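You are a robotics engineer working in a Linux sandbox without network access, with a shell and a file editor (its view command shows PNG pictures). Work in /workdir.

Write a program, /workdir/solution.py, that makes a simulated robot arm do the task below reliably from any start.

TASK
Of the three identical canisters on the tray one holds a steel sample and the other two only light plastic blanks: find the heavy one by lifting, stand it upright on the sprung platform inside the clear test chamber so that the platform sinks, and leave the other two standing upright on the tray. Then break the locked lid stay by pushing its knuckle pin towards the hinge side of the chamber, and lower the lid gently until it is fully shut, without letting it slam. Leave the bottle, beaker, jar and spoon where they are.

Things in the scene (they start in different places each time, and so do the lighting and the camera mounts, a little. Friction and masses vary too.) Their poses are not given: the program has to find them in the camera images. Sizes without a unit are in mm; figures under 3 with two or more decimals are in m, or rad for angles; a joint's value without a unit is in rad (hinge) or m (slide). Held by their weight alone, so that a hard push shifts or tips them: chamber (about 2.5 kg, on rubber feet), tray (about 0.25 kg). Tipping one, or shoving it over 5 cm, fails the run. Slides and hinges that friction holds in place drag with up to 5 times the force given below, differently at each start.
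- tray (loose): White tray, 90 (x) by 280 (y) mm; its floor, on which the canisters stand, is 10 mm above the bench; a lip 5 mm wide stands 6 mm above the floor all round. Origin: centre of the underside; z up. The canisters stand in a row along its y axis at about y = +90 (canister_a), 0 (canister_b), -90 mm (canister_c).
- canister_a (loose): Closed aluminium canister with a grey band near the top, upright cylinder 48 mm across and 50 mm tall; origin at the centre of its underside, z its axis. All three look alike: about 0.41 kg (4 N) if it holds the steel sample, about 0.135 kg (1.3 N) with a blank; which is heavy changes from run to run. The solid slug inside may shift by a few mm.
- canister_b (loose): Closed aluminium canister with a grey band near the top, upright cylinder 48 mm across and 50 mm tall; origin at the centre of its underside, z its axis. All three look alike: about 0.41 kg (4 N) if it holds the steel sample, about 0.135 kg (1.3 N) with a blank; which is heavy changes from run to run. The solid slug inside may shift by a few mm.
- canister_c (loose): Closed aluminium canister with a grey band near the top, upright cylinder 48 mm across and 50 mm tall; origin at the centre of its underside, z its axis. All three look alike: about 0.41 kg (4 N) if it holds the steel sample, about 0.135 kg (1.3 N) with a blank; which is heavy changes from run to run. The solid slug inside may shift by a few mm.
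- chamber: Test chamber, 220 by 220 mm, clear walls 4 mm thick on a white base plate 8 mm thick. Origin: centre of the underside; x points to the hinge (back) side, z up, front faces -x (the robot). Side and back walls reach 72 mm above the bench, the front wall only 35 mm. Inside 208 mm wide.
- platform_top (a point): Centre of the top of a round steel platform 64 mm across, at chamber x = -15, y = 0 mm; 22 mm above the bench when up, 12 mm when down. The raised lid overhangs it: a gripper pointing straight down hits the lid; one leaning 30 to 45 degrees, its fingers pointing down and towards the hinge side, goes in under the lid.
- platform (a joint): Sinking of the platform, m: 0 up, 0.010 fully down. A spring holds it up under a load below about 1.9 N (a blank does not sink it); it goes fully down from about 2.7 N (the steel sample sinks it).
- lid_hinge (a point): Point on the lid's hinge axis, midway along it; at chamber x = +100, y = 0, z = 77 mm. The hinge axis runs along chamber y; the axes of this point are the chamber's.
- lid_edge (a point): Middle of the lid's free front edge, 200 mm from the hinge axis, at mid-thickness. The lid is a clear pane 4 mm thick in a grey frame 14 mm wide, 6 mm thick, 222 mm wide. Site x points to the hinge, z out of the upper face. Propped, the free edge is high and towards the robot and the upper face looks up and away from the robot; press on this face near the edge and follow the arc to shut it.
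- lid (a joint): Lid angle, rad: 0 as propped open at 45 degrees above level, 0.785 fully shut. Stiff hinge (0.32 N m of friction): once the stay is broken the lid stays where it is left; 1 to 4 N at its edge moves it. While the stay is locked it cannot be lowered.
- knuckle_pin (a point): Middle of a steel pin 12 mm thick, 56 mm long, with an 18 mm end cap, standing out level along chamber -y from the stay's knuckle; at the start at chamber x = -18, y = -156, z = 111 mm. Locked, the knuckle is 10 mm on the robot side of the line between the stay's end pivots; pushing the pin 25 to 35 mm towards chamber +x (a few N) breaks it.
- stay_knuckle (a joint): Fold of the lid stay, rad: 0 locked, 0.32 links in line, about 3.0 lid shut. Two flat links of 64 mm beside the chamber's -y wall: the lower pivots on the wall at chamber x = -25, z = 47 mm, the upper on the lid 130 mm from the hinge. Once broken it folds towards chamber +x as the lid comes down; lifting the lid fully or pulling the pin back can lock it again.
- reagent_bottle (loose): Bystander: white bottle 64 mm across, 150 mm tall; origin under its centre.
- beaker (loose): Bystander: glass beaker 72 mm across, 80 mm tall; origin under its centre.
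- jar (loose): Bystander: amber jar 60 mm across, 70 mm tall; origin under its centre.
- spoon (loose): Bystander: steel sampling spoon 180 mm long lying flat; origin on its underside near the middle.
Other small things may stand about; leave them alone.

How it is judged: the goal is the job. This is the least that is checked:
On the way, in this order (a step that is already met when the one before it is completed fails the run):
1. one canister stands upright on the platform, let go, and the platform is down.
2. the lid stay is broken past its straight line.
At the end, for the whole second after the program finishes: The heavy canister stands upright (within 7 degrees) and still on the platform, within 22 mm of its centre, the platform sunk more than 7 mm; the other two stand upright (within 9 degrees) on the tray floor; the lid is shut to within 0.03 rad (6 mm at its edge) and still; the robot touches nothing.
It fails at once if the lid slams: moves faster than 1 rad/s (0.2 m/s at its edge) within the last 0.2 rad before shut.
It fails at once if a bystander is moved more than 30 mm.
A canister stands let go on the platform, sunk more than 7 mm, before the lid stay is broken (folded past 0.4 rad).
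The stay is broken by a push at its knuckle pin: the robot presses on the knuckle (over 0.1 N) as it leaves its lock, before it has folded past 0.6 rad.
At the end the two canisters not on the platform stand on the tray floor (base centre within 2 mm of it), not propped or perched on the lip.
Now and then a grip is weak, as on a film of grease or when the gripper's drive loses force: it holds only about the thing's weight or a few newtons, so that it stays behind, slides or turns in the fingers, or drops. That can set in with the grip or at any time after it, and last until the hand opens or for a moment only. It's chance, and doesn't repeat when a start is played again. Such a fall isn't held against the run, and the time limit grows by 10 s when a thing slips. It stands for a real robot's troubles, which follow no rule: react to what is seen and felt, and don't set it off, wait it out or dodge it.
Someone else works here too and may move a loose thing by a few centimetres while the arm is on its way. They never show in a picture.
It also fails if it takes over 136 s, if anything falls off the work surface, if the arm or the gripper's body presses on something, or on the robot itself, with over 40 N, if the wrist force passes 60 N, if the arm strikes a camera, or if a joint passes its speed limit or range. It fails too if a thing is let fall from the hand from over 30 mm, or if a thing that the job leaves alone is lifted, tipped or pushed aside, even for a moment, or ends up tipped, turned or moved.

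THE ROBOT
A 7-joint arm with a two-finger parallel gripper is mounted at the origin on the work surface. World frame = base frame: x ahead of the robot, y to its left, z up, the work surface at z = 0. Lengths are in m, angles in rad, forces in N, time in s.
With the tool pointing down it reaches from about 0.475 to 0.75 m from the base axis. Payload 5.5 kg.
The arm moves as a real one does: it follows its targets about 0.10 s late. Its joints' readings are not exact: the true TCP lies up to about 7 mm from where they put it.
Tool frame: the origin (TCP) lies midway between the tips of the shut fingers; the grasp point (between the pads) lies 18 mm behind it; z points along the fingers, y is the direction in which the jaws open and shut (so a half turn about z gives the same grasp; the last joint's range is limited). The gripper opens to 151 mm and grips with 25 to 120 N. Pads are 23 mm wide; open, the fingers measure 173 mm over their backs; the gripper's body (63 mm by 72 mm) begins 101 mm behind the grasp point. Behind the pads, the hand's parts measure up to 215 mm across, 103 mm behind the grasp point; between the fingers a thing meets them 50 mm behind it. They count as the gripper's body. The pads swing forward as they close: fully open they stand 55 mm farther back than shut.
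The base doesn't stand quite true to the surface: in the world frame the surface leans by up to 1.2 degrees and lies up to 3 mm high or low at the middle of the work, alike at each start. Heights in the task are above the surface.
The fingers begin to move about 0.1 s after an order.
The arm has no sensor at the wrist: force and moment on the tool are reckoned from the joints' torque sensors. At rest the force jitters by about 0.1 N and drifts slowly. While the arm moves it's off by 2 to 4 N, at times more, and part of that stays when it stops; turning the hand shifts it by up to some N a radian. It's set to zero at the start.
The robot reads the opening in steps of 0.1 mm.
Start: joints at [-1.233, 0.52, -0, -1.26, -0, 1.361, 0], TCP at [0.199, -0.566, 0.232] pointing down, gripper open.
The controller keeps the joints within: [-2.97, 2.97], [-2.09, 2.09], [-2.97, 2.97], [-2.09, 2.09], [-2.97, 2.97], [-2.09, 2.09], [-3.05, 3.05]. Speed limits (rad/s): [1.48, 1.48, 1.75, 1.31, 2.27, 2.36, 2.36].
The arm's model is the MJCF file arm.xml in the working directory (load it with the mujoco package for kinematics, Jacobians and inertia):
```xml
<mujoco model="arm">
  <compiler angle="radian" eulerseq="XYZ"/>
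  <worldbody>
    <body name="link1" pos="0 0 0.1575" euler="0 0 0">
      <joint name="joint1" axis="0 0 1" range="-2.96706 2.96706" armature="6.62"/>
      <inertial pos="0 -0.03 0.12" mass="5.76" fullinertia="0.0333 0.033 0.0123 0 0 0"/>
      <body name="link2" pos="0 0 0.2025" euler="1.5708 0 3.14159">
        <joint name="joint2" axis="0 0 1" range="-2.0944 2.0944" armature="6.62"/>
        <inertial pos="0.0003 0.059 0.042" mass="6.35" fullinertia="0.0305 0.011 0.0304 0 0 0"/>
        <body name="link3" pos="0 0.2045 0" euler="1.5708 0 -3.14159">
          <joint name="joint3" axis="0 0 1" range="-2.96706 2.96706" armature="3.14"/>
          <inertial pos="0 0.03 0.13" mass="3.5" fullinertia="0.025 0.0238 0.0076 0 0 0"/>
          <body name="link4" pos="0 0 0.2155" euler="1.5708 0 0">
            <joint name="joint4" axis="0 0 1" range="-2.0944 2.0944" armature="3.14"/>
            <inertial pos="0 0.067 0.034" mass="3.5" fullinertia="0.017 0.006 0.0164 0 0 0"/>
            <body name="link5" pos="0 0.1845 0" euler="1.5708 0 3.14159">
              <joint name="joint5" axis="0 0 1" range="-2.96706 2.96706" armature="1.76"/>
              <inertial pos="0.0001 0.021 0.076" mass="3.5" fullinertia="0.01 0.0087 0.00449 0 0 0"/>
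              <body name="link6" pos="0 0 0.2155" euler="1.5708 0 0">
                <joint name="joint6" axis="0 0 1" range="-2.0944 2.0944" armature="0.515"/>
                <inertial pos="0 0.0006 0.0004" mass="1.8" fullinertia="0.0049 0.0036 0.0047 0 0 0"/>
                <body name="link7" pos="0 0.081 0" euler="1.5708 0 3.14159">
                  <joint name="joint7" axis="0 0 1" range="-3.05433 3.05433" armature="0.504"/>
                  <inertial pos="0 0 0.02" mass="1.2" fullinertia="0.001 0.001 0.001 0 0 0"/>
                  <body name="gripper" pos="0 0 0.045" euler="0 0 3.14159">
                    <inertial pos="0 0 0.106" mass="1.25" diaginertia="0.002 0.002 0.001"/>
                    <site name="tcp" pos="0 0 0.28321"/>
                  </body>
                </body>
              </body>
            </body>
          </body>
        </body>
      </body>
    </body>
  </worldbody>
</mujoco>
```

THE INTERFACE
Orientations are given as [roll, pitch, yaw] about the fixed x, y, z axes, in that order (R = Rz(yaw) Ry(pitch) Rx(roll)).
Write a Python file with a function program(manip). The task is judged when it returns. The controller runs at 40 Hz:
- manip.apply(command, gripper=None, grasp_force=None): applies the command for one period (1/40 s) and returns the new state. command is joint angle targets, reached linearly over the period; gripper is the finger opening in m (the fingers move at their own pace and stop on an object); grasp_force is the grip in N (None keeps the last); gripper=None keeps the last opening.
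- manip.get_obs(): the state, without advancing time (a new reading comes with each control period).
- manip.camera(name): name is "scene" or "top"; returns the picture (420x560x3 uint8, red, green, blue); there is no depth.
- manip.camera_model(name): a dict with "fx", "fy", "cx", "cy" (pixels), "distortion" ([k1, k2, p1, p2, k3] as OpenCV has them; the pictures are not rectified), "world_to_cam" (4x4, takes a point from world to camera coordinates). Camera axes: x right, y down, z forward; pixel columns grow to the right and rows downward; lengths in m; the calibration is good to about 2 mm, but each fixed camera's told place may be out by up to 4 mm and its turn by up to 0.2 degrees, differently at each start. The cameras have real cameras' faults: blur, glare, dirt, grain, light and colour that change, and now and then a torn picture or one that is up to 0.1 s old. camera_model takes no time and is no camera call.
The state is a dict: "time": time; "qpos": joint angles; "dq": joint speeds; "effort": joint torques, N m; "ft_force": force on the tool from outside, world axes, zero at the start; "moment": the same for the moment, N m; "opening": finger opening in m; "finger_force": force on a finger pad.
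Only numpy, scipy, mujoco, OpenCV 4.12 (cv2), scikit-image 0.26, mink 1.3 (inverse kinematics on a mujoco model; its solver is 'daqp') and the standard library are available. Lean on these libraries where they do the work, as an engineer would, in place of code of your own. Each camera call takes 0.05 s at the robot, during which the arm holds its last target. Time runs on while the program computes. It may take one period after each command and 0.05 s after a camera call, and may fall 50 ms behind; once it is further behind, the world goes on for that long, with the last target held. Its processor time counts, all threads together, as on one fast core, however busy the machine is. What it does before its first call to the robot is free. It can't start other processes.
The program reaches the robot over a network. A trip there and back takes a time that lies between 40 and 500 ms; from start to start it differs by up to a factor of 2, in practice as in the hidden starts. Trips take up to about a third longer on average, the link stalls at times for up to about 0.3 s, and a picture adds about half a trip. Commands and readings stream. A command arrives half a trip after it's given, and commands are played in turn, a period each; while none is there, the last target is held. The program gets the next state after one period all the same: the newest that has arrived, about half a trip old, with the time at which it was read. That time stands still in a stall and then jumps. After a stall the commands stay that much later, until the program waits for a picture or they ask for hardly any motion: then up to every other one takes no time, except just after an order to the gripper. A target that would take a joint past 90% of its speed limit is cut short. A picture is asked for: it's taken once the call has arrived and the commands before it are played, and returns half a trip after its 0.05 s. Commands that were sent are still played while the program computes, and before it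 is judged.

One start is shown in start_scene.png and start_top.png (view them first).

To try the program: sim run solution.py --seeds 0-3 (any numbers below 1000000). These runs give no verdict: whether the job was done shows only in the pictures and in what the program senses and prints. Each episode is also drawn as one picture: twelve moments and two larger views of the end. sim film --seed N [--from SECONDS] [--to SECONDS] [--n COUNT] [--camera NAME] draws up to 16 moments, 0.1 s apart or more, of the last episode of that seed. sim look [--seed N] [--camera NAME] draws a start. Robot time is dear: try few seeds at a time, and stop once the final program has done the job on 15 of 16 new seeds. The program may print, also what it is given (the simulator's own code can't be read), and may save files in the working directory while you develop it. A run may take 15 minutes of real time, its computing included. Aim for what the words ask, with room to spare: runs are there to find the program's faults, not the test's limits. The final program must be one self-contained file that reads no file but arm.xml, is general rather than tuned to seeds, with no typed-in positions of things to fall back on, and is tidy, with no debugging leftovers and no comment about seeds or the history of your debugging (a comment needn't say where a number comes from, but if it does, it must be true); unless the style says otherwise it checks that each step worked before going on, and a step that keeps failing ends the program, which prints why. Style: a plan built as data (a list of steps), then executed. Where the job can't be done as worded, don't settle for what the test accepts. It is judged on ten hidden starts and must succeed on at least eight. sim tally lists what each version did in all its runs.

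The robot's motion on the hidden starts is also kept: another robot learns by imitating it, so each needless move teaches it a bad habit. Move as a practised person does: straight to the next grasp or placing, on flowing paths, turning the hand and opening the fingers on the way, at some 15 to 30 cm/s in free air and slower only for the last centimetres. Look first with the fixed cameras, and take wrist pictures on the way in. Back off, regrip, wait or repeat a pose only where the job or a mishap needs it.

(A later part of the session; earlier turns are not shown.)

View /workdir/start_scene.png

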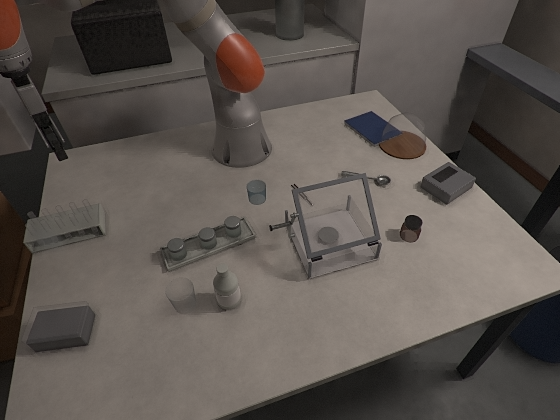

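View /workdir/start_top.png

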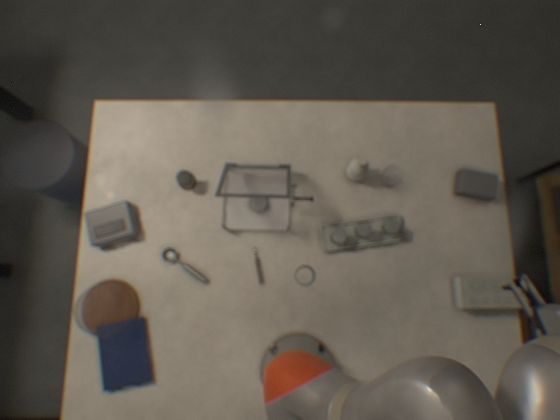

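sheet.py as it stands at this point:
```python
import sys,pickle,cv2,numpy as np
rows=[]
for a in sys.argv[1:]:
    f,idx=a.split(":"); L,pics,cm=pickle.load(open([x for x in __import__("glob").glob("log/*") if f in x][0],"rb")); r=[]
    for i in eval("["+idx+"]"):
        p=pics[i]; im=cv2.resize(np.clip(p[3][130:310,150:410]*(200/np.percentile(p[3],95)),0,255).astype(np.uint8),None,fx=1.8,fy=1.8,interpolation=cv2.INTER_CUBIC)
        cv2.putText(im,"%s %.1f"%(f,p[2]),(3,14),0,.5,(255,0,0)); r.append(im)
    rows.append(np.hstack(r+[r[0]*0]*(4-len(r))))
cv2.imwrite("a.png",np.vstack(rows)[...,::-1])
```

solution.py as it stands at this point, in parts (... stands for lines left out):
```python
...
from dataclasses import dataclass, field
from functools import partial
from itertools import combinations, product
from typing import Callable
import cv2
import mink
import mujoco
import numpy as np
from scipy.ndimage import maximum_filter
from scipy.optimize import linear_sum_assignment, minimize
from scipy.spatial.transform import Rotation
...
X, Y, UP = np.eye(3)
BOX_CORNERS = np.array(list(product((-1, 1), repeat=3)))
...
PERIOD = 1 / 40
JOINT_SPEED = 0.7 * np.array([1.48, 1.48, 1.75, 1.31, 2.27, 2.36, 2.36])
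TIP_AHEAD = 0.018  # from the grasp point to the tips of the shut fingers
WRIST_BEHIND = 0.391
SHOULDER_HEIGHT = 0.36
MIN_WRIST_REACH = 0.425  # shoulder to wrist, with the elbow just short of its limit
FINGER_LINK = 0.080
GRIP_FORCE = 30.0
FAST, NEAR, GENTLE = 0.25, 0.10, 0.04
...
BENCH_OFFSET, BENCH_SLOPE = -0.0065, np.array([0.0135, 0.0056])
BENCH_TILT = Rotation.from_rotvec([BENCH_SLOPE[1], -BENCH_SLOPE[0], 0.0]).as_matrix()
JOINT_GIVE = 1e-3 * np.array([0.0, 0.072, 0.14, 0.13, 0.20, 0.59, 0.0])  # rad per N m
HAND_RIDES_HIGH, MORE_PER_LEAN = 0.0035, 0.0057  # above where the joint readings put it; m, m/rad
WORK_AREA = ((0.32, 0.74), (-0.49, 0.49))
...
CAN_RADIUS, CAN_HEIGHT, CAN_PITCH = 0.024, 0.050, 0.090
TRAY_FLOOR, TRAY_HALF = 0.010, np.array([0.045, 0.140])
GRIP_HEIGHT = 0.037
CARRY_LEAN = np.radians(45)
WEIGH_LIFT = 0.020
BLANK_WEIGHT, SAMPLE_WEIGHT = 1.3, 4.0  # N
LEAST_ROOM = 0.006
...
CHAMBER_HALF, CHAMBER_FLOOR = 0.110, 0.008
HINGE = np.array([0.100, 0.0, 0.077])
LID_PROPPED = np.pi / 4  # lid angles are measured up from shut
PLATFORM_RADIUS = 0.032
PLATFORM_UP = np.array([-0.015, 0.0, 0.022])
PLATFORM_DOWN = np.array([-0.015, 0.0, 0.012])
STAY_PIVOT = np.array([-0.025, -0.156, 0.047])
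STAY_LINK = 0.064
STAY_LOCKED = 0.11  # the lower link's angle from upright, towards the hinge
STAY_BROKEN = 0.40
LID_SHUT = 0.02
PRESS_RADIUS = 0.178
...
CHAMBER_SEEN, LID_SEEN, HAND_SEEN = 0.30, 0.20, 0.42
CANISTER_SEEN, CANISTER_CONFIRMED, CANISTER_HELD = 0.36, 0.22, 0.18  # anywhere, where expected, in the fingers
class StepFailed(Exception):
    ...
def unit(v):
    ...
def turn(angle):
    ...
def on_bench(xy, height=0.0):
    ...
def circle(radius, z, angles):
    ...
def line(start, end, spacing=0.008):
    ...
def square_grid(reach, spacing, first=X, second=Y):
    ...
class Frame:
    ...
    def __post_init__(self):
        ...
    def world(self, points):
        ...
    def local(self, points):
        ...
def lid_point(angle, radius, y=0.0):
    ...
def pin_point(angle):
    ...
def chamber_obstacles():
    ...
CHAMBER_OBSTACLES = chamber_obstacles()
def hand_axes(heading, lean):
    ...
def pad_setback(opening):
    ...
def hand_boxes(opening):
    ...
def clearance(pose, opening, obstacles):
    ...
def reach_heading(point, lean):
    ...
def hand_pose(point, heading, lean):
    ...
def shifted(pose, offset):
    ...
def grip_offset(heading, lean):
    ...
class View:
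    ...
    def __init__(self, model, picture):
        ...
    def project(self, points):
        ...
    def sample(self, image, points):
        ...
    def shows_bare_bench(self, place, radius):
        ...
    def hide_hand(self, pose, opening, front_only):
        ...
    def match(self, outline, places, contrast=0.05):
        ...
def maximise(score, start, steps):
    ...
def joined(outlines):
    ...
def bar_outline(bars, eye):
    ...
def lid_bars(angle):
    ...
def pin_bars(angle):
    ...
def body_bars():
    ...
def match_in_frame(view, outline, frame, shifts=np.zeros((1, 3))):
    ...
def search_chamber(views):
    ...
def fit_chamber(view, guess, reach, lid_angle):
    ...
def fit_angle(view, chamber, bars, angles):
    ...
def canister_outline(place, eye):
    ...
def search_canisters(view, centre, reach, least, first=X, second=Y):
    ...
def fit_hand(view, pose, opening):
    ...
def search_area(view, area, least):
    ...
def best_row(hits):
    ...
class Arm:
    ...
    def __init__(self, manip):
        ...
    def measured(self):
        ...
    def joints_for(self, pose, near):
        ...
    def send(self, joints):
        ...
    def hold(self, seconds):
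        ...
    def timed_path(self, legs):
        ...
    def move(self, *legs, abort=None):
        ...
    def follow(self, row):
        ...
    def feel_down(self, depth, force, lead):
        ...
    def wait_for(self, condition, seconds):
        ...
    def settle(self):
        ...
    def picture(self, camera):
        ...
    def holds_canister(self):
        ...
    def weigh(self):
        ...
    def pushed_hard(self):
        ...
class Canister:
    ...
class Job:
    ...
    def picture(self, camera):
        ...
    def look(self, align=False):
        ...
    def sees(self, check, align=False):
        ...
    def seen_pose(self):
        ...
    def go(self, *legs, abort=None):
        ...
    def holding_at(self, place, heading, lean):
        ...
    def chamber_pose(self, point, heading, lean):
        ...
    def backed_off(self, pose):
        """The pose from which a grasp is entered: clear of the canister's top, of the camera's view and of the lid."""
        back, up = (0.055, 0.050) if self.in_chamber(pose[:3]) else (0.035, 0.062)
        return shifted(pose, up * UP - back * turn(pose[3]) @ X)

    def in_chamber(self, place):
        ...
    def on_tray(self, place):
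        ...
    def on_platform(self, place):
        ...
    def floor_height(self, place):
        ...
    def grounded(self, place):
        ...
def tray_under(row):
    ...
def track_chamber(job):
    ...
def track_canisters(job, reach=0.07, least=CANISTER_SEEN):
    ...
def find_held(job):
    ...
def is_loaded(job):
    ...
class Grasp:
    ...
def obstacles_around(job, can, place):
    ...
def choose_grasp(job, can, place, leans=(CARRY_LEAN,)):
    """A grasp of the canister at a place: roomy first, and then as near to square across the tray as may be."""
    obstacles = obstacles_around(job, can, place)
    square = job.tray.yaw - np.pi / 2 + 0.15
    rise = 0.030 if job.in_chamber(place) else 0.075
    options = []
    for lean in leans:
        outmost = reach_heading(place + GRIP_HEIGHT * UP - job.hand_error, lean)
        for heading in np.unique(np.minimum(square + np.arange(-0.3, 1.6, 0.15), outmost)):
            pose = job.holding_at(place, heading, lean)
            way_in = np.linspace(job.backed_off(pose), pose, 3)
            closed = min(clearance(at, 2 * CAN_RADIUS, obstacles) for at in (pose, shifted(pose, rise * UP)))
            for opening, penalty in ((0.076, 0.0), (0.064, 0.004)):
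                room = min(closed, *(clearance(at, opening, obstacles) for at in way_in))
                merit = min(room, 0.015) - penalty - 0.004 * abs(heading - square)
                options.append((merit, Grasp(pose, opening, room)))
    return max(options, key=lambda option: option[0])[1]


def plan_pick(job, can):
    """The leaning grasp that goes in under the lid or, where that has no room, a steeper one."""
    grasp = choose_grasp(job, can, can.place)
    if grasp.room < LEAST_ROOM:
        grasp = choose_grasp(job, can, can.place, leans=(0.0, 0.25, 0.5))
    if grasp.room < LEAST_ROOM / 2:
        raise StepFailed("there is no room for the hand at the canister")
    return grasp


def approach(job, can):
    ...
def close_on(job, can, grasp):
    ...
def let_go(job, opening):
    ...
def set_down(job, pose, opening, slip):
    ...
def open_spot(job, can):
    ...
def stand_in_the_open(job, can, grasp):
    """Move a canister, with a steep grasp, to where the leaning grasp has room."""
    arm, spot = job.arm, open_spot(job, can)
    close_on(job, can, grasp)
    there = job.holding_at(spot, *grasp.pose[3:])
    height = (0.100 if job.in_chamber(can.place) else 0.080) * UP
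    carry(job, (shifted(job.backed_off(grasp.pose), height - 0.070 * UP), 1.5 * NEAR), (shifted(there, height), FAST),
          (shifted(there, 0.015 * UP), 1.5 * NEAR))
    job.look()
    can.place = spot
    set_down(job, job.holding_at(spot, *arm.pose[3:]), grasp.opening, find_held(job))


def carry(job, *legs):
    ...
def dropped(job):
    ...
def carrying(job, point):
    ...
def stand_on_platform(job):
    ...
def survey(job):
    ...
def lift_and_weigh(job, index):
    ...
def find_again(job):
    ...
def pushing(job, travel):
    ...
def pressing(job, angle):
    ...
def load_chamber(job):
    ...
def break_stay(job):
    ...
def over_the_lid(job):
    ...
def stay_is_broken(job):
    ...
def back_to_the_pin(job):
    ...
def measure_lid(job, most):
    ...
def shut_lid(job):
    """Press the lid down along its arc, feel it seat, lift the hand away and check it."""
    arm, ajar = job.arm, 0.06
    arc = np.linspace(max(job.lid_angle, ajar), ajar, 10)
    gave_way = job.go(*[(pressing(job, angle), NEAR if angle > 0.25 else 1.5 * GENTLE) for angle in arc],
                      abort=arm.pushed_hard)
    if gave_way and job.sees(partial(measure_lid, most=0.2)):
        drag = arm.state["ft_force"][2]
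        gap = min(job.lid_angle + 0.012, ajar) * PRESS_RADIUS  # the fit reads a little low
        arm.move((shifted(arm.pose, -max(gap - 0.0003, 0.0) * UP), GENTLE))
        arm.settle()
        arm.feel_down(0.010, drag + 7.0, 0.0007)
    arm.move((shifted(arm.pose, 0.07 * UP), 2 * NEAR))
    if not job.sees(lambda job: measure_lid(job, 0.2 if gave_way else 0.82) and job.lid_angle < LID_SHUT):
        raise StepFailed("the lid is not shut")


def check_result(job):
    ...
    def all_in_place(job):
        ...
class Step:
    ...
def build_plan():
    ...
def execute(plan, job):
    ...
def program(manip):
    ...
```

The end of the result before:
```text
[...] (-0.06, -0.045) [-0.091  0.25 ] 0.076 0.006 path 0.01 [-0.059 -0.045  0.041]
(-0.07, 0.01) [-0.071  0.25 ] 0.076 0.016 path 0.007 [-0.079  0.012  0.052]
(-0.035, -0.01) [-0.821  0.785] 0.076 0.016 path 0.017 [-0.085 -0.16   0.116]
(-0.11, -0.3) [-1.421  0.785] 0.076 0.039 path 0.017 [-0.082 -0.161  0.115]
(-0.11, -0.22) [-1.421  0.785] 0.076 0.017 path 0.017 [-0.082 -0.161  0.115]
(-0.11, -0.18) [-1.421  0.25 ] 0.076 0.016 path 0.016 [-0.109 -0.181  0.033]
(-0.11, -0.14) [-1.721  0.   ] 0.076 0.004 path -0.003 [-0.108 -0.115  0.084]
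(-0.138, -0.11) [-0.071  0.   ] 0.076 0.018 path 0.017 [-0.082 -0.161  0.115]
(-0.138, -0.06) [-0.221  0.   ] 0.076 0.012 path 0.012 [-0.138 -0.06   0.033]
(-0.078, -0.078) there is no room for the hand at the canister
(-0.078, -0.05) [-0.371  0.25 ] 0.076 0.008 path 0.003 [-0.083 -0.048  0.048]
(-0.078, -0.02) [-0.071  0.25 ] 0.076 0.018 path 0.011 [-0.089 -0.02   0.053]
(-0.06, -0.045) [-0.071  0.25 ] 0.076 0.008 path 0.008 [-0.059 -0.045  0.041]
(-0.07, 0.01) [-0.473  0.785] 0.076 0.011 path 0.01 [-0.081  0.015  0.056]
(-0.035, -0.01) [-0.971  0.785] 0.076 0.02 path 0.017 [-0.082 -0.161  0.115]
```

```bash
cd /workdir; python - <<'E'
s=open("solution.py").read()
def rep(a,b):
    global s
    assert a in s,a
    s=s.replace(a,b)
rep('''        back, up = (0.055, 0.050) if self.in_chamber(pose[:3]) else (0.035, 0.062)
''','''        slant = pose[4] / CARRY_LEAN
        back, up = (0.055 * slant, 0.062 - 0.012 * slant) if self.in_chamber(pose[:3]) else (0.035 * slant, 0.062)
''')
rep("leans=(0.0, 0.25, 0.5)","leans=(0.0, 0.12, 0.25, 0.45)")
rep("np.arange(-0.3, 1.6, 0.15)","np.arange(-0.3, 1.9, 0.15)")
rep('''    height = (0.100 if job.in_chamber(can.place) else 0.080) * UP
    carry(job, (shifted(job.backed_off(grasp.pose), height - 0.070 * UP), 1.5 * NEAR), (shifted(there, height), FAST),
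          (shifted(there, 0.015 * UP), 1.5 * NEAR))''','''    carry(job, (shifted(job.backed_off(grasp.pose), 0.035 * UP), 1.5 * NEAR), (shifted(there, 0.100 * UP), FAST),
          (shifted(there, 0.015 * UP), 1.5 * NEAR))''')
open("solution.py","w").write(s)
E
python mc2.py; rm -f log/*; t(){ (cat solution.py rec.py; echo "YS=[$1]"; cat inj.py) > devi.py; sim run devi.py --seeds $2 | grep -v "fit_angle"; }; t -.03 17; t -.16 16;  t -.25 18
```

```text
(-0.11, -0.3) [-1.421  0.785] 0.076 0.02 path 0.017 [-0.085 -0.16   0.116]
(-0.11, -0.22) [-1.421  0.785] 0.076 0.015 path 0.015 [-0.11  -0.205  0.065]
(-0.11, -0.18) [-1.271  0.45 ] 0.076 0.018 path 0.017 [-0.085 -0.16   0.116]
(-0.11, -0.14) [-1.571  0.   ] 0.076 0.012 path 0.011 [-0.11  -0.14   0.102]
(-0.138, -0.11) [0.039 0.   ] 0.076 0.015 path 0.015 [-0.137 -0.11   0.042]
(-0.138, -0.06) [0.079 0.   ] 0.076 0.012 path 0.012 [-0.138 -0.06   0.033]
(-0.078, -0.078) there is no room for the hand at the canister
(-0.078, -0.05) [-0.071  0.12 ] 0.076 0.009 path 0.009 [-0.077 -0.05   0.041]
(-0.078, -0.02) [0.079 0.12 ] 0.076 0.017 path 0.017 [-0.085 -0.16   0.116]
(-0.06, -0.045) [-0.091  0.25 ] 0.076 0.006 path 0.01 [-0.059 -0.045  0.041]
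(-0.07, 0.01) [-0.071  0.25 ] 0.076 0.016 path 0.017 [-0.085 -0.16   0.116]
(-0.035, -0.01) [-0.821  0.785] 0.076 0.016 path 0.017 [-0.085 -0.16   0.116]
(-0.11, -0.3) [-1.421  0.785] 0.076 0.039 path 0.017 [-0.082 -0.161  0.115]
(-0.11, -0.22) [-1.421  0.785] 0.076 0.017 path 0.017 [-0.082 -0.161  0.115]
(-0.11, -0.18) [-1.421  0.25 ] 0.076 0.016 path 0.016 [-0.11  -0.175  0.063]
(-0.11, -0.14) [-1.721  0.   ] 0.076 0.013 path 0.011 [-0.109 -0.139  0.098]
(-0.138, -0.11) [-0.071  0.   ] 0.076 0.018 path 0.017 [-0.082 -0.161  0.115]
(-0.138, -0.06) [-0.071  0.12 ] 0.076 0.014 path 0.014 [-0.137 -0.06   0.033]
(-0.078, -0.078) there is no room for the hand at the canister
(-0.078, -0.05) [-0.221  0.12 ] 0.076 0.009 path 0.009 [-0.079 -0.049  0.054]
(-0.078, -0.02) [-0.071  0.12 ] 0.076 0.018 path 0.017 [-0.082 -0.161  0.115]
(-0.06, -0.045) [-0.071  0.25 ] 0.076 0.008 path 0.008 [-0.059 -0.045  0.041]
(-0.07, 0.01) [-0.473  0.785] 0.076 0.011 path 0.01 [-0.081  0.015  0.056]
(-0.035, -0.01) [-0.971  0.785] 0.076 0.02 path 0.017 [-0.082 -0.161  0.115]
seed 17: ran (62.2 s, 1.27 s of it while the program computed)
  peaks (forces smoothed over 0.04 s; joint_speed as a share of its limit): {'wrist_N': 20.86, 'joint_speed': 0.7}
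  printed:
    inject at -0.03
        4.3 fit_hand [8.1, -3.1, 0.66]
        7.6 search_canisters [(0.46, [-0.0, 0.1, -0.1])]
    canister 1 weighs 1.3 N
        13.9 search_canisters [(0.4, [-0.0, -1.1, 3.1])]
    canister 2 weighs 3.8 N
        17.3 search_canisters [(0.23, [-5.9, -10.5, -23.0])]
    load the chamber: the canister fell out of the fingers
        19.2 search_canisters []
        19.2 plan_pick Grasp(pose=array([ 0.5125,  0.1221,  0.0426, -0.0382,  0.12  ]), opening=0.076, room=0.015150568110676374)
        22.1 plan_pick Grasp(pose=array([ 0.5127,  0.1227,  0.0426, -0.0382,  0.12  ]), opening=0.076, room=0.01536167895059699)
        27.9 search_canisters []
        41.2 search_canisters [(0.4, [0.0, -2.0, 1.0])]
    canister 2 weighs 3.8 N
        44.8 search_canisters [(0.49, [-0.8, -1.5, 4.5])]
        49.4 fit_hand [-7.2, -2.8, 0.64]
        49.4 search_canisters [(0.55, [-2.9, 0.8, 0.0])]
        60.6 search_canisters [(0.43, [-3.6, -0.2, 0.0])]
    Done: the sample is on the platform and the lid is shut.
    log/1799221196449.pkl
seed 17 drawn, picture: /workdir/pics/film_82_17.png
1 run
seed 16: ran (25.47 s, 1.37 s of it while the program computed)
  peaks (forces smoothed over 0.04 s; joint_speed as a share of its limit): {'wrist_N': 7.03, 'joint_speed': 0.7}; upsets: ['chamber was moved 20 mm at 9.2 s']
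  printed:
    inject at -0.16
        4.0 fit_hand [7.7, 1.3, 0.55]
        6.9 search_canisters [(0.41, [-0.2, 1.1, -2.7])]
    canister 1 weighs 4.2 N
    load the chamber: the canister fell out of the fingers
        11.7 search_canisters []
        11.7 plan_pick Grasp(pose=array([ 0.5262, -0.0293,  0.0339, -0.0555,  0.    ]), opening=0.076, room=0.008563465591081065)
        14.7 plan_pick Grasp(pose=array([ 0.5283, -0.0272,  0.034 , -0.0514,  0.    ]), opening=0.076, room=0.00878383549206536)
    load the chamber: the fingers did not get hold of the canister
        16.7 search_canisters []
        16.7 plan_pick Grasp(pose=array([ 0.5283, -0.0272,  0.034 , -0.0514,  0.    ]), opening=0.076, room=0.00878383549206536)
    load the chamber: the canister is not where it was
    load the chamber: a canister is no longer seen standing upright
    Stopped: could not load the chamber.
    log/1799221240527.pkl
seed 16 drawn, picture: /workdir/pics/film_83_16.png
1 run
seed 18: ran (26.09 s, 1.73 s of it while the program computed)
  peaks (forces smoothed over 0.04 s; joint_speed as a share of its limit): {'wrist_N': 6.42, 'joint_speed': 0.7}
  printed:
    inject at -0.25
        4.3 fit_hand [8.3, 0.6, 0.59]
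        7.3 search_canisters [(0.38, [0.3, -2.7, -2.5])]
    canister 1 weighs 1.3 N
        13.2 search_canisters [(0.5, [0.0, 2.3, -0.4])]
    canister 2 weighs 3.9 N
    load the chamber: the canister fell out of the fingers
    load the chamber: a canister is no longer seen standing upright
    load the chamber: a canister is no longer seen standing upright
    load the chamber: a canister is no longer seen standing upright
    Stopped: could not load the chamber.
    log/1799221294804.pkl
seed 18 drawn, picture: /workdir/pics/film_84_18.png
1 run
```

```bash
cd /workdir; python sheet.py 240527:4,5,6,-1 294804:5,6,-1 196449:8,10,11,-1
```

View /workdir/a.png

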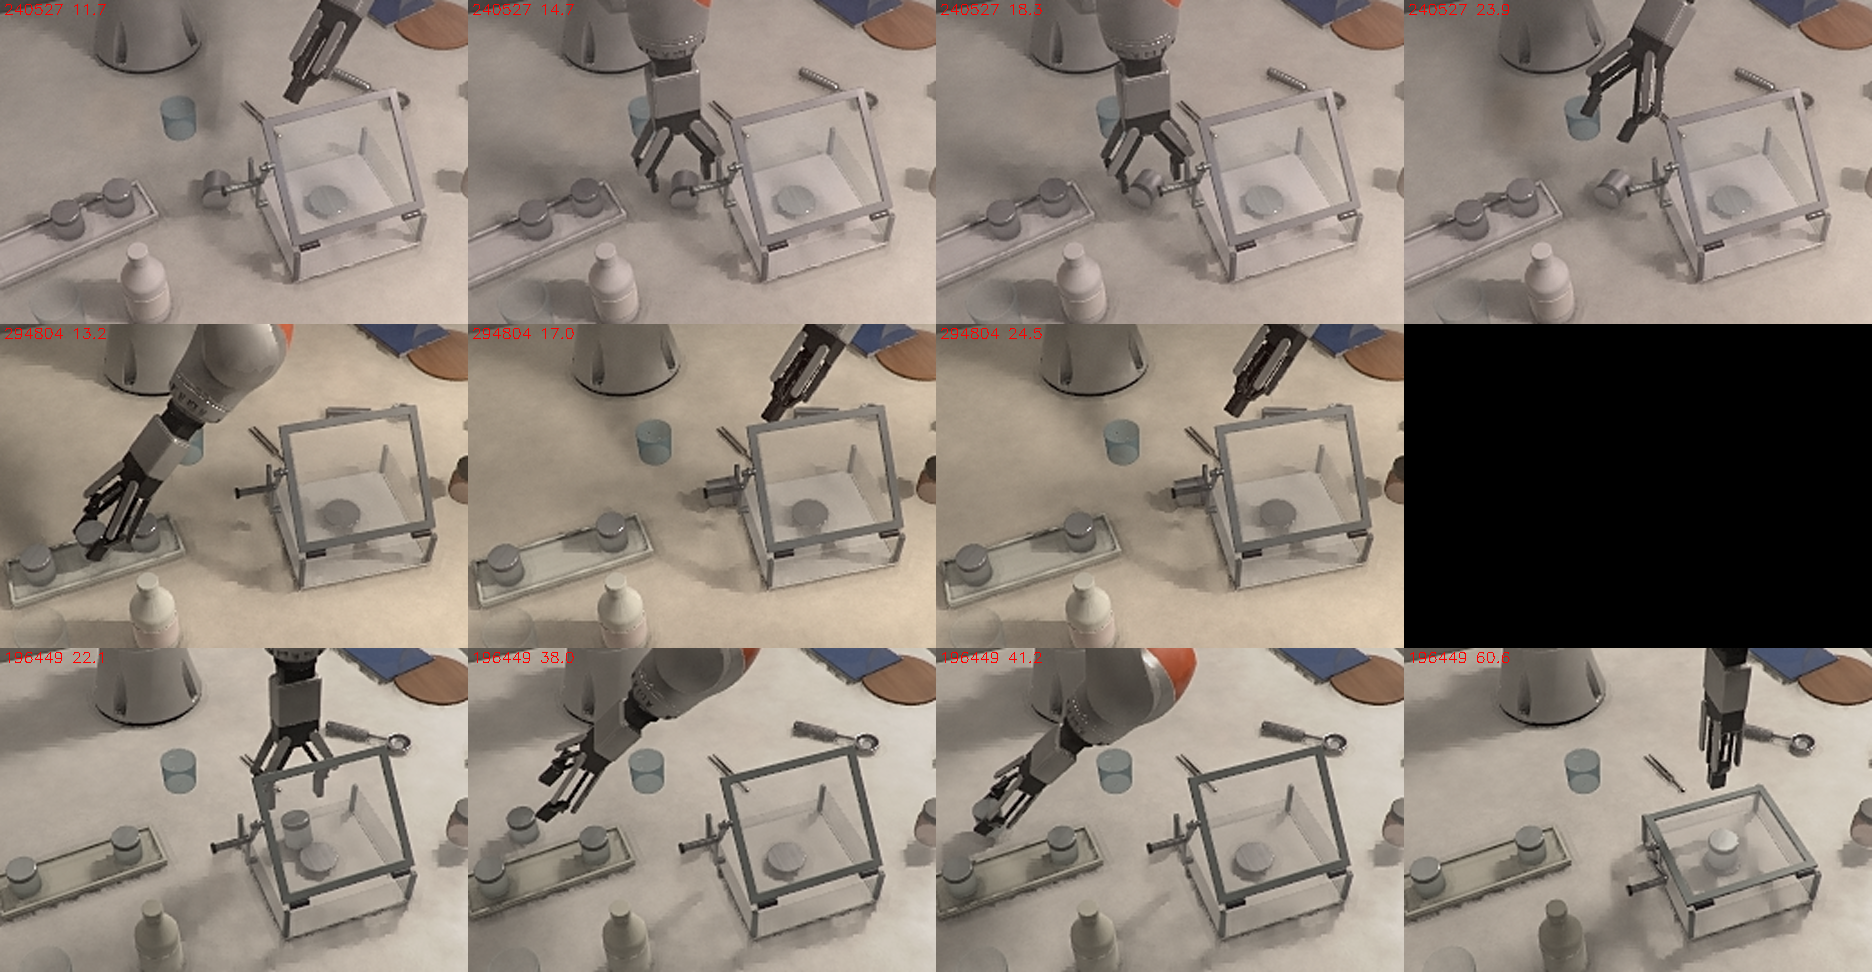

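```bash
cd /workdir; sed -i 's/job.lid_angle + 0.012/job.lid_angle + 0.016/' solution.py; cat solution.py | sed -n '1,215p'; awk 'length>120{print FILENAME":"NR}' solution.py; wc -l solution.py; python -m pyflakes solution.py
```

```bash
cd /workdir; rm -f log/*; cat solution.py rec.py > dev.py; sim run dev.py --seeds 200-211 > r1.txt; grep -v drawn r1.txt | sed 's/peaks (forces.*limit)//; s/search_canisters/sc/; s/fit_angle/fa/' | awk '/^seed/{printf "\n"} {gsub(/^ +/,""); printf "%s | ",$0}'
```

```text
"""Put the heavy canister into the test chamber, break the lid stay and shut the lid.

Things are found by fitting their known outlines to the fixed cameras' pictures. The job is a list
of steps (build_plan); each step checks its own result and is tried again if that is wrong (execute).

A hand pose is [x, y, z, heading, lean]: the grasp point, the compass direction in which the fingers
point and their angle from straight down. The jaws always open along a level line.
"""
from dataclasses import dataclass, field
from functools import partial
from itertools import combinations, product
from typing import Callable

import cv2
import mink
import mujoco
import numpy as np
from scipy.ndimage import maximum_filter
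from scipy.optimize import linear_sum_assignment, minimize
from scipy.spatial.transform import Rotation

cv2.setNumThreads(1)

X, Y, UP = np.eye(3)
BOX_CORNERS = np.array(list(product((-1, 1), repeat=3)))

# Robot
PERIOD = 1 / 40
JOINT_SPEED = 0.7 * np.array([1.48, 1.48, 1.75, 1.31, 2.27, 2.36, 2.36])
TIP_AHEAD = 0.018  # from the grasp point to the tips of the shut fingers
WRIST_BEHIND = 0.391
SHOULDER_HEIGHT = 0.36
MIN_WRIST_REACH = 0.425  # shoulder to wrist, with the elbow just short of its limit
FINGER_LINK = 0.080
GRIP_FORCE = 30.0
FAST, NEAR, GENTLE = 0.25, 0.10, 0.04

# Calibration, from touching the bench, lifting canisters and pictures in both cameras
BENCH_OFFSET, BENCH_SLOPE = -0.0065, np.array([0.0135, 0.0056])
BENCH_TILT = Rotation.from_rotvec([BENCH_SLOPE[1], -BENCH_SLOPE[0], 0.0]).as_matrix()
JOINT_GIVE = 1e-3 * np.array([0.0, 0.072, 0.14, 0.13, 0.20, 0.59, 0.0])  # rad per N m
HAND_RIDES_HIGH, MORE_PER_LEAN = 0.0035, 0.0057  # above where the joint readings put it; m, m/rad
WORK_AREA = ((0.32, 0.74), (-0.49, 0.49))

# Canisters and tray
CAN_RADIUS, CAN_HEIGHT, CAN_PITCH = 0.024, 0.050, 0.090
TRAY_FLOOR, TRAY_HALF = 0.010, np.array([0.045, 0.140])
GRIP_HEIGHT = 0.037
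CARRY_LEAN = np.radians(45)
WEIGH_LIFT = 0.020
BLANK_WEIGHT, SAMPLE_WEIGHT = 1.3, 4.0  # N
LEAST_ROOM = 0.006

# Chamber, in its own frame
CHAMBER_HALF, CHAMBER_FLOOR = 0.110, 0.008
HINGE = np.array([0.100, 0.0, 0.077])
LID_PROPPED = np.pi / 4  # lid angles are measured up from shut
PLATFORM_RADIUS = 0.032
PLATFORM_UP = np.array([-0.015, 0.0, 0.022])
PLATFORM_DOWN = np.array([-0.015, 0.0, 0.012])
STAY_PIVOT = np.array([-0.025, -0.156, 0.047])
STAY_LINK = 0.064
STAY_LOCKED = 0.11  # the lower link's angle from upright, towards the hinge
STAY_BROKEN = 0.40
LID_SHUT = 0.02
PRESS_RADIUS = 0.178

# Least scores at which an outline counts as seen
CHAMBER_SEEN, LID_SEEN, HAND_SEEN = 0.30, 0.20, 0.42
CANISTER_SEEN, CANISTER_CONFIRMED, CANISTER_HELD = 0.36, 0.22, 0.18  # anywhere, where expected, in the fingers


class StepFailed(Exception):
    """A step did not have its intended result."""


# ---------------------------------------------------------------- geometry

def unit(v):
    return v / np.linalg.norm(v, axis=-1, keepdims=True)


def turn(angle):
    c, s = np.cos(angle), np.sin(angle)
    return np.array([[c, -s, 0.0], [s, c, 0.0], [0.0, 0.0, 1.0]])


def on_bench(xy, height=0.0):
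    """The point(s) at a given height above the bench."""
    xy = np.asarray(xy)[..., :2]
    return np.concatenate([xy, BENCH_OFFSET + xy @ BENCH_SLOPE[:, None] + height], axis=-1)


def circle(radius, z, angles):
    """Points of a level circle and their anticlockwise tangents."""
    c, s = np.cos(angles), np.sin(angles)
    return np.c_[radius * c, radius * s, np.full(len(c), z)], np.c_[-s, c, 0 * c]


def line(start, end, spacing=0.008):
    return np.linspace(start, end, int(np.linalg.norm(np.subtract(end, start)) / spacing) + 2)


def square_grid(reach, spacing, first=X, second=Y):
    """Offsets that cover a square in the plane of two directions."""
    span = spacing * np.arange(-round(reach / spacing), round(reach / spacing) + 1)
    return span[:, None, None] * first + span[None, :, None] * second


@dataclass
class Frame:
    """Where a thing stands on the bench."""
    x: float
    y: float
    yaw: float

    def __post_init__(self):
        self.origin = on_bench([self.x, self.y])
        self.axes = BENCH_TILT @ turn(self.yaw)

    def world(self, points):
        return np.asarray(points) @ self.axes.T + self.origin

    def local(self, points):
        return (points - self.origin) @ self.axes


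def lid_point(angle, radius, y=0.0):
    return HINGE + [-radius * np.cos(angle), y, radius * np.sin(angle)]


def pin_point(angle):
    return STAY_PIVOT + STAY_LINK * np.array([np.sin(angle), 0.0, np.cos(angle)])


def chamber_obstacles():
    """Points on the parts of the open chamber that the hand could meet."""
    pin = pin_point(STAY_LOCKED)
    parts = [line(lid_point(LID_PROPPED, r, -0.111), lid_point(LID_PROPPED, r, 0.111))
             for r in np.linspace(0.08, 0.2, 7)]
    parts += [line([-0.108, -0.108, z], [-0.108, 0.108, z]) for z in (0.022, 0.035)]
    for y in (-0.108, 0.108):
        parts += [line([-0.108, y, 0.072], [0.108, y, 0.072]), line([-0.108, y, 0.02], [-0.108, y, 0.072])]
    for side in (0.007 * UP, -0.007 * X):
        parts.append(line(pin + side - 0.032 * Y, pin + side + 0.034 * Y))
    parts += [line(pin + 0.034 * Y, end) for end in (STAY_PIVOT + 0.034 * Y, lid_point(LID_PROPPED, 0.13, -0.122))]
    return np.vstack(parts)


CHAMBER_OBSTACLES = chamber_obstacles()


def hand_axes(heading, lean):
    """Columns: across the pads, along the jaws' travel, along the fingers."""
    fingers = np.array([np.sin(lean) * np.cos(heading), np.sin(lean) * np.sin(heading), -np.cos(lean)])
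    jaws = np.array([np.sin(heading), -np.cos(heading), 0.0])
    return np.c_[np.cross(jaws, fingers), jaws, fingers]


def pad_setback(opening):
    return FINGER_LINK - np.sqrt(FINGER_LINK ** 2 - (opening / 2) ** 2)


def hand_boxes(opening):
    """Centres and half sizes of boxes that enclose the hand, about the grasp point."""
    gap, back = opening / 2, pad_setback(opening)
    boxes = [([0, 0, -0.175], [0.032, 0.037, 0.074]), ([0, 0, -0.320], [0.055, 0.055, 0.060])]
    for side in (-1, 1):
        boxes += [([0, side * (gap + 0.0055), -0.010 - back], [0.012, 0.0055, 0.028]),
                  ([0, side * (gap + 0.016), -0.058 - back], [0.018, 0.016, 0.022]),
                  ([0, side * (0.6 * gap + 0.016), -0.100 - back / 2], [0.020, 0.018, 0.026])]
    return np.array(boxes).transpose(1, 0, 2)


def clearance(pose, opening, obstacles):
    """The least distance from the hand to any of the points; negative if one is inside it."""
    centres, halves = hand_boxes(opening)
    outside = np.abs(((obstacles - pose[:3]) @ hand_axes(*pose[3:]))[:, None] - centres) - halves
    return (np.linalg.norm(np.maximum(outside, 0), axis=-1) + np.minimum(outside.max(axis=-1), 0)).min()


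def reach_heading(point, lean):
    """The most outward heading at which a leaning hand reaches the point without overfolding the elbow."""
    radius, lever = np.hypot(*point[:2]), max(WRIST_BEHIND * np.sin(lean), 1e-6)
    rise = point[2] + WRIST_BEHIND * np.cos(lean) - SHOULDER_HEIGHT
    cosine = (radius ** 2 + lever ** 2 + rise ** 2 - MIN_WRIST_REACH ** 2) / (2 * radius * lever)
    return np.arctan2(point[1], point[0]) - np.arccos(np.clip(cosine, -1, 1))


def hand_pose(point, heading, lean):
    """A pose with the wanted heading, or the nearest one that is within reach."""
    return np.r_[point, min(heading, reach_heading(point, lean)), lean]


def shifted(pose, offset):
    return hand_pose(pose[:3] + offset, *pose[3:])


def grip_offset(heading, lean):
    """From the underside of a gripped canister to the hand's grasp point."""
    return GRIP_HEIGHT * UP + pad_setback(2 * CAN_RADIUS) * hand_axes(heading, lean)[:, 2]


# ---------------------------------------------------------------- vision

class View:
    """One picture, with the camera's geometry and the brightness gradient."""

    def __init__(self, model, picture):
        self.model = model
        transform = np.asarray(model["world_to_cam"])
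        self.rotation = transform[:3, :3]
        self.eye = -self.rotation.T @ transform[:3, 3]
        self.grey = cv2.GaussianBlur(np.log(picture.mean(axis=2, dtype=np.float32) + 8), (0, 0), 0.7)
        self.layers = np.dstack([cv2.Sobel(self.grey, cv2.CV_32F, 1, 0, scale=1 / 8),
1052 solution.py
```

```text

seed 200: ran (29.13 s, 0.68 s of it while the program computed) | : {'wrist_N': 19.69, 'joint_speed': 0.7} | printed: | 4.5 fit_hand [4.4, -3.1, 0.62] | 7.8 sc [(0.32, [-0.3, 2.4, -5.2])] | canister 1 weighs 4.3 N | 11.7 sc [(0.44, [-0.4, -0.6, -6.7])] | 16.2 sc [(0.54, [0.8, 1.4, 0.0])] | 20.6 fa [0.639, 0.656] | 20.6 fa [0.719, 0.672] | 23.5 fa [0.06, 0.653] | 27.5 fa [-0.005, 0.653] | 27.5 sc [(0.43, [2.6, 2.1, 0.0])] | Done: the sample is on the platform and the lid is shut. | log/1799221382552.pkl | 
seed 201: ran (32.07 s, 0.57 s of it while the program computed) | : {'wrist_N': 16.79, 'joint_speed': 0.7} | printed: | 6.8 sc [(0.44, [0.2, -1.6, 0.5])] | canister 1 weighs 1.3 N | 12.8 sc [(0.32, [-0.1, 1.6, -1.5])] | canister 2 weighs 3.9 N | 16.1 sc [(0.58, [-0.2, -0.4, 1.8])] | 20.3 sc [(0.56, [0.6, 1.5, 0.0])] | 24.3 fa [0.674, 0.732] | 24.3 fa [0.678, 0.716] | 26.9 fa [0.041, 0.564] | 30.5 fa [-0.005, 0.643] | 30.5 sc [(0.52, [0.3, 1.5, 0.0])] | Done: the sample is on the platform and the lid is shut. | log/1799221400953.pkl | 
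seed 202: ran (26.11 s, 0.61 s of it while the program computed) | : {'wrist_N': 21.61, 'joint_speed': 0.7} | printed: | 4.0 fit_hand [6.3, -2.7, 0.59] | 6.9 sc [(0.4, [-0.3, 2.4, -1.4])] | canister 1 weighs 3.8 N | 10.5 sc [(0.42, [-0.1, -0.2, -2.7])] | 14.7 fit_hand [-1.8, -4.1, 0.52] | 14.7 sc [(0.53, [-0.3, -0.6, 0.0])] | 18.6 fa [0.631, 0.745] | 18.6 fa [0.719, 0.707] | 21.3 fa [0.046, 0.607] | 24.5 fa [-0.011, 0.624] | 24.5 sc [(0.47, [0.5, -0.8, 0.0])] | Done: the sample is on the platform and the lid is shut. | log/1799221379163.pkl | 
seed 203: ran (32.73 s, 0.53 s of it while the program computed) | : {'wrist_N': 22.12, 'joint_speed': 0.7}; upsets: ['chamber was moved 23 mm at 15.3 s'] | printed: | 4.3 fit_hand [8.2, -4.8, 0.56] | 7.2 sc [(0.46, [0.1, -1.4, 1.3])] | canister 1 weighs 1.4 N | 13.2 sc [(0.41, [-0.0, -0.4, 1.5])] | canister 2 weighs 4.2 N | 16.4 sc [(0.37, [0.6, 1.1, 1.2])] | 20.8 fit_hand [-4.5, -1.1, 0.57] | 20.8 sc [(0.46, [-3.3, -1.1, 0.0])] | 24.9 fa [0.641, 0.646] | 24.9 fa [0.71, 0.726] | 27.6 fa [0.05, 0.589] | 31.2 fa [-0.015, 0.618] | 31.2 sc [(0.41, [-1.8, -1.9, 0.0])] | Done: the sample is on the platform and the lid is shut. | log/1799221388453.pkl | 
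seed 204: ran (32.2 s, 0.68 s of it while the program computed) | : {'wrist_N': 21.57, 'joint_speed': 0.7} | printed: | 4.1 fit_hand [4.6, -3.4, 0.65] | 7.0 sc [(0.41, [-0.0, 0.1, 1.5])] | canister 1 weighs 1.3 N | 13.0 sc [(0.39, [-0.0, 0.6, 1.0])] | canister 2 weighs 4.2 N | 16.4 sc [(0.38, [-0.1, -0.1, -10.3])] | 20.7 fit_hand [-4.5, 0.6, 0.67] | 20.7 sc [(0.58, [-0.4, 0.1, 0.0])] | 24.7 fa [0.687, 0.617] | 24.7 fa [0.72, 0.784] | 27.3 fa [0.045, 0.586] | 30.6 fa [-0.02, 0.632] | 30.6 sc [(0.52, [1.2, 0.5, 0.0])] | Done: the sample is on the platform and the lid is shut. | log/1799221438871.pkl | 
seed 205: ran (38.11 s, 0.59 s of it while the program computed) | : {'wrist_N': 21.61, 'joint_speed': 0.7}; upsets: ['chamber was moved 21 mm at 20.6 s'] | printed: | 7.0 sc [(0.5, [0.2, -1.1, -0.6])] | canister 1 weighs 1.4 N | 13.0 sc [(0.47, [-0.0, 0.7, 1.2])] | canister 2 weighs 1.3 N | 19.0 sc [(0.64, [0.1, 0.8, -0.9])] | canister 3 weighs 4.1 N | 22.0 sc [(0.55, [0.6, 1.0, 1.5])] | 26.4 fit_hand [-5.1, -0.3, 0.67] | 26.4 sc [(0.51, [-1.1, 0.8, 0.0])] | 30.4 fa [0.661, 0.776] | 30.4 fa [0.729, 0.741] | 33.1 fa [0.051, 0.608] | 36.5 fa [-0.006, 0.615] | 36.5 sc [(0.48, [0.3, 0.4, 0.0])] | Done: the sample is on the platform and the lid is shut. | log/1799221458189.pkl | 
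seed 206: ran (41.05 s, 0.71 s of it while the program computed) | : {'wrist_N': 18.29, 'joint_speed': 0.7}; upsets: ['chamber was moved 22 mm at 22.6 s'] | printed: | 7.7 sc [(0.49, [-0.4, 2.9, -1.9])] | canister 1 weighs 1.4 N | 14.1 sc [(0.52, [-0.0, 0.4, 0.4])] | canister 2 weighs 1.3 N | 20.6 sc [(0.56, [-0.0, -0.1, -0.3])] | canister 3 weighs 4.2 N | 23.8 sc [(0.5, [0.2, 0.4, -0.6])] | 28.3 fit_hand [-4.8, -1.8, 0.65] | 28.3 sc [(0.54, [1.4, -1.6, 0.0])] | 32.6 fa [0.679, 0.549] | 32.6 fa [0.719, 0.761] | 35.5 fa [0.055, 0.595] | 39.4 fa [-0.006, 0.654] | 39.4 sc [(0.46, [1.4, -1.3, 0.0])] | Done: the sample is on the platform and the lid is shut. | log/1799221460442.pkl | 
seed 207: ran (35.69 s, 0.64 s of it while the program computed) | : {'wrist_N': 17.81, 'joint_speed': 0.7}; upsets: ['chamber was moved 16 mm at 16.3 s'] | printed: | 8.0 sc [(0.42, [-0.1, 0.5, -0.4])] | canister 1 weighs 1.3 N | 14.5 sc [(0.37, [-0.0, 2.0, 1.3])] | canister 2 weighs 4.3 N | 18.0 sc [(0.61, [1.4, 2.7, 1.3])] | 22.6 sc [(0.58, [-2.3, -1.6, 0.0])] | 26.8 fa [0.705, 0.597] | 26.8 fa [0.69, 0.815] | 29.7 fa [0.064, 0.64] | 34.0 fa [-0.02, 0.54] | 34.0 sc [(0.57, [-1.9, -1.6, 0.0])] | Done: the sample is on the platform and the lid is shut. | log/1799221462171.pkl | 
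seed 208: ran (35.2 s, 0.53 s of it while the program computed) | : {'wrist_N': 17.3, 'joint_speed': 0.7} | printed: | 4.6 fit_hand [4.9, -1.3, 0.64] | 7.8 sc [(0.55, [0.4, -5.4, -1.7])] | canister 1 weighs 1.4 N | 14.3 sc [(0.54, [0.0, 0.3, -0.2])] | canister 2 weighs 3.9 N | 17.8 sc [(0.52, [0.4, 0.6, 0.5])] | 22.3 sc [(0.42, [0.8, 1.0, 0.0])] | 26.5 fa [0.668, 0.709] | 26.5 fa [0.689, 0.71] | 29.4 fa [0.065, 0.6] | 33.6 fa [-0.0, 0.606] | 33.6 sc [(0.35, [0.5, 0.6, 0.0])] | Done: the sample is on the platform and the lid is shut. | log/1799221506134.pkl | 
seed 209: ran (35.43 s, 0.6 s of it while the program computed) | : {'wrist_N': 22.53, 'joint_speed': 0.7} | printed: | 8.0 sc [(0.42, [0.6, -4.5, -3.6])] | canister 1 weighs 1.3 N | 14.4 sc [(0.44, [0.0, -2.9, 1.6])] | canister 2 weighs 4.1 N | 17.9 sc [] | 22.4 fit_hand [-6.6, -0.3, 0.47] | 22.4 sc [(0.29, [-0.6, 4.2, 0.0])] | 26.6 fa [0.691, 0.53] | 26.6 fa [0.724, 0.282] | 29.7 fa [0.054, 0.395] | 33.8 fa [-0.01, 0.443] | 33.8 sc [(0.3, [0.5, 3.9, 0.0])] | Done: the sample is on the platform and the lid is shut. | log/1799221532578.pkl | 
seed 210: ran (33.49 s, 0.56 s of it while the program computed) | : {'wrist_N': 20.1, 'joint_speed': 0.7}; upsets: ['chamber was moved 23 mm at 15.6 s'] | printed: | 7.4 sc [(0.39, [0.1, -1.0, 2.1])] | canister 1 weighs 1.3 N | 13.5 sc [(0.37, [-0.0, -0.5, 1.3])] | canister 2 weighs 3.9 N | 16.9 sc [(0.49, [-0.8, -1.4, 3.0])] | 21.2 fit_hand [-4.3, -2.2, 0.55] | 21.2 sc [(0.53, [-0.2, 2.4, 0.0])] | 25.3 fa [0.625, 0.678] | 25.3 fa [0.711, 0.724] | 28.0 fa [0.053, 0.555] | 31.9 fa [-0.015, 0.615] | 31.9 sc [(0.43, [-0.3, 2.0, 0.0])] | Done: the sample is on the platform and the lid is shut. | log/1799221516991.pkl | 
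seed 211: ran (29.37 s, 0.44 s of it while the program computed) | : {'wrist_N': 21.96, 'joint_speed': 0.7}; upsets: ['chamber was moved 22 mm at 10.5 s'] | printed: | 4.8 fit_hand [1.5, -4.9, 0.66] | 8.1 sc [(0.48, [-0.0, 0.2, -0.3])] | canister 1 weighs 4.0 N | 11.8 sc [(0.44, [1.0, 2.0, -2.4])] | 16.5 sc [(0.55, [-1.7, -2.7, 0.0])] | 20.7 fa [0.619, 0.74] | 20.7 fa [0.708, 0.648] | 23.6 fa [0.051, 0.576] | 27.7 fa [-0.015, 0.595] | 27.7 sc [(0.48, [-0.9, -2.7, 0.0])] | Done: the sample is on the platform and the lid is shut. | log/1799221513069.pkl | 12 run |
```

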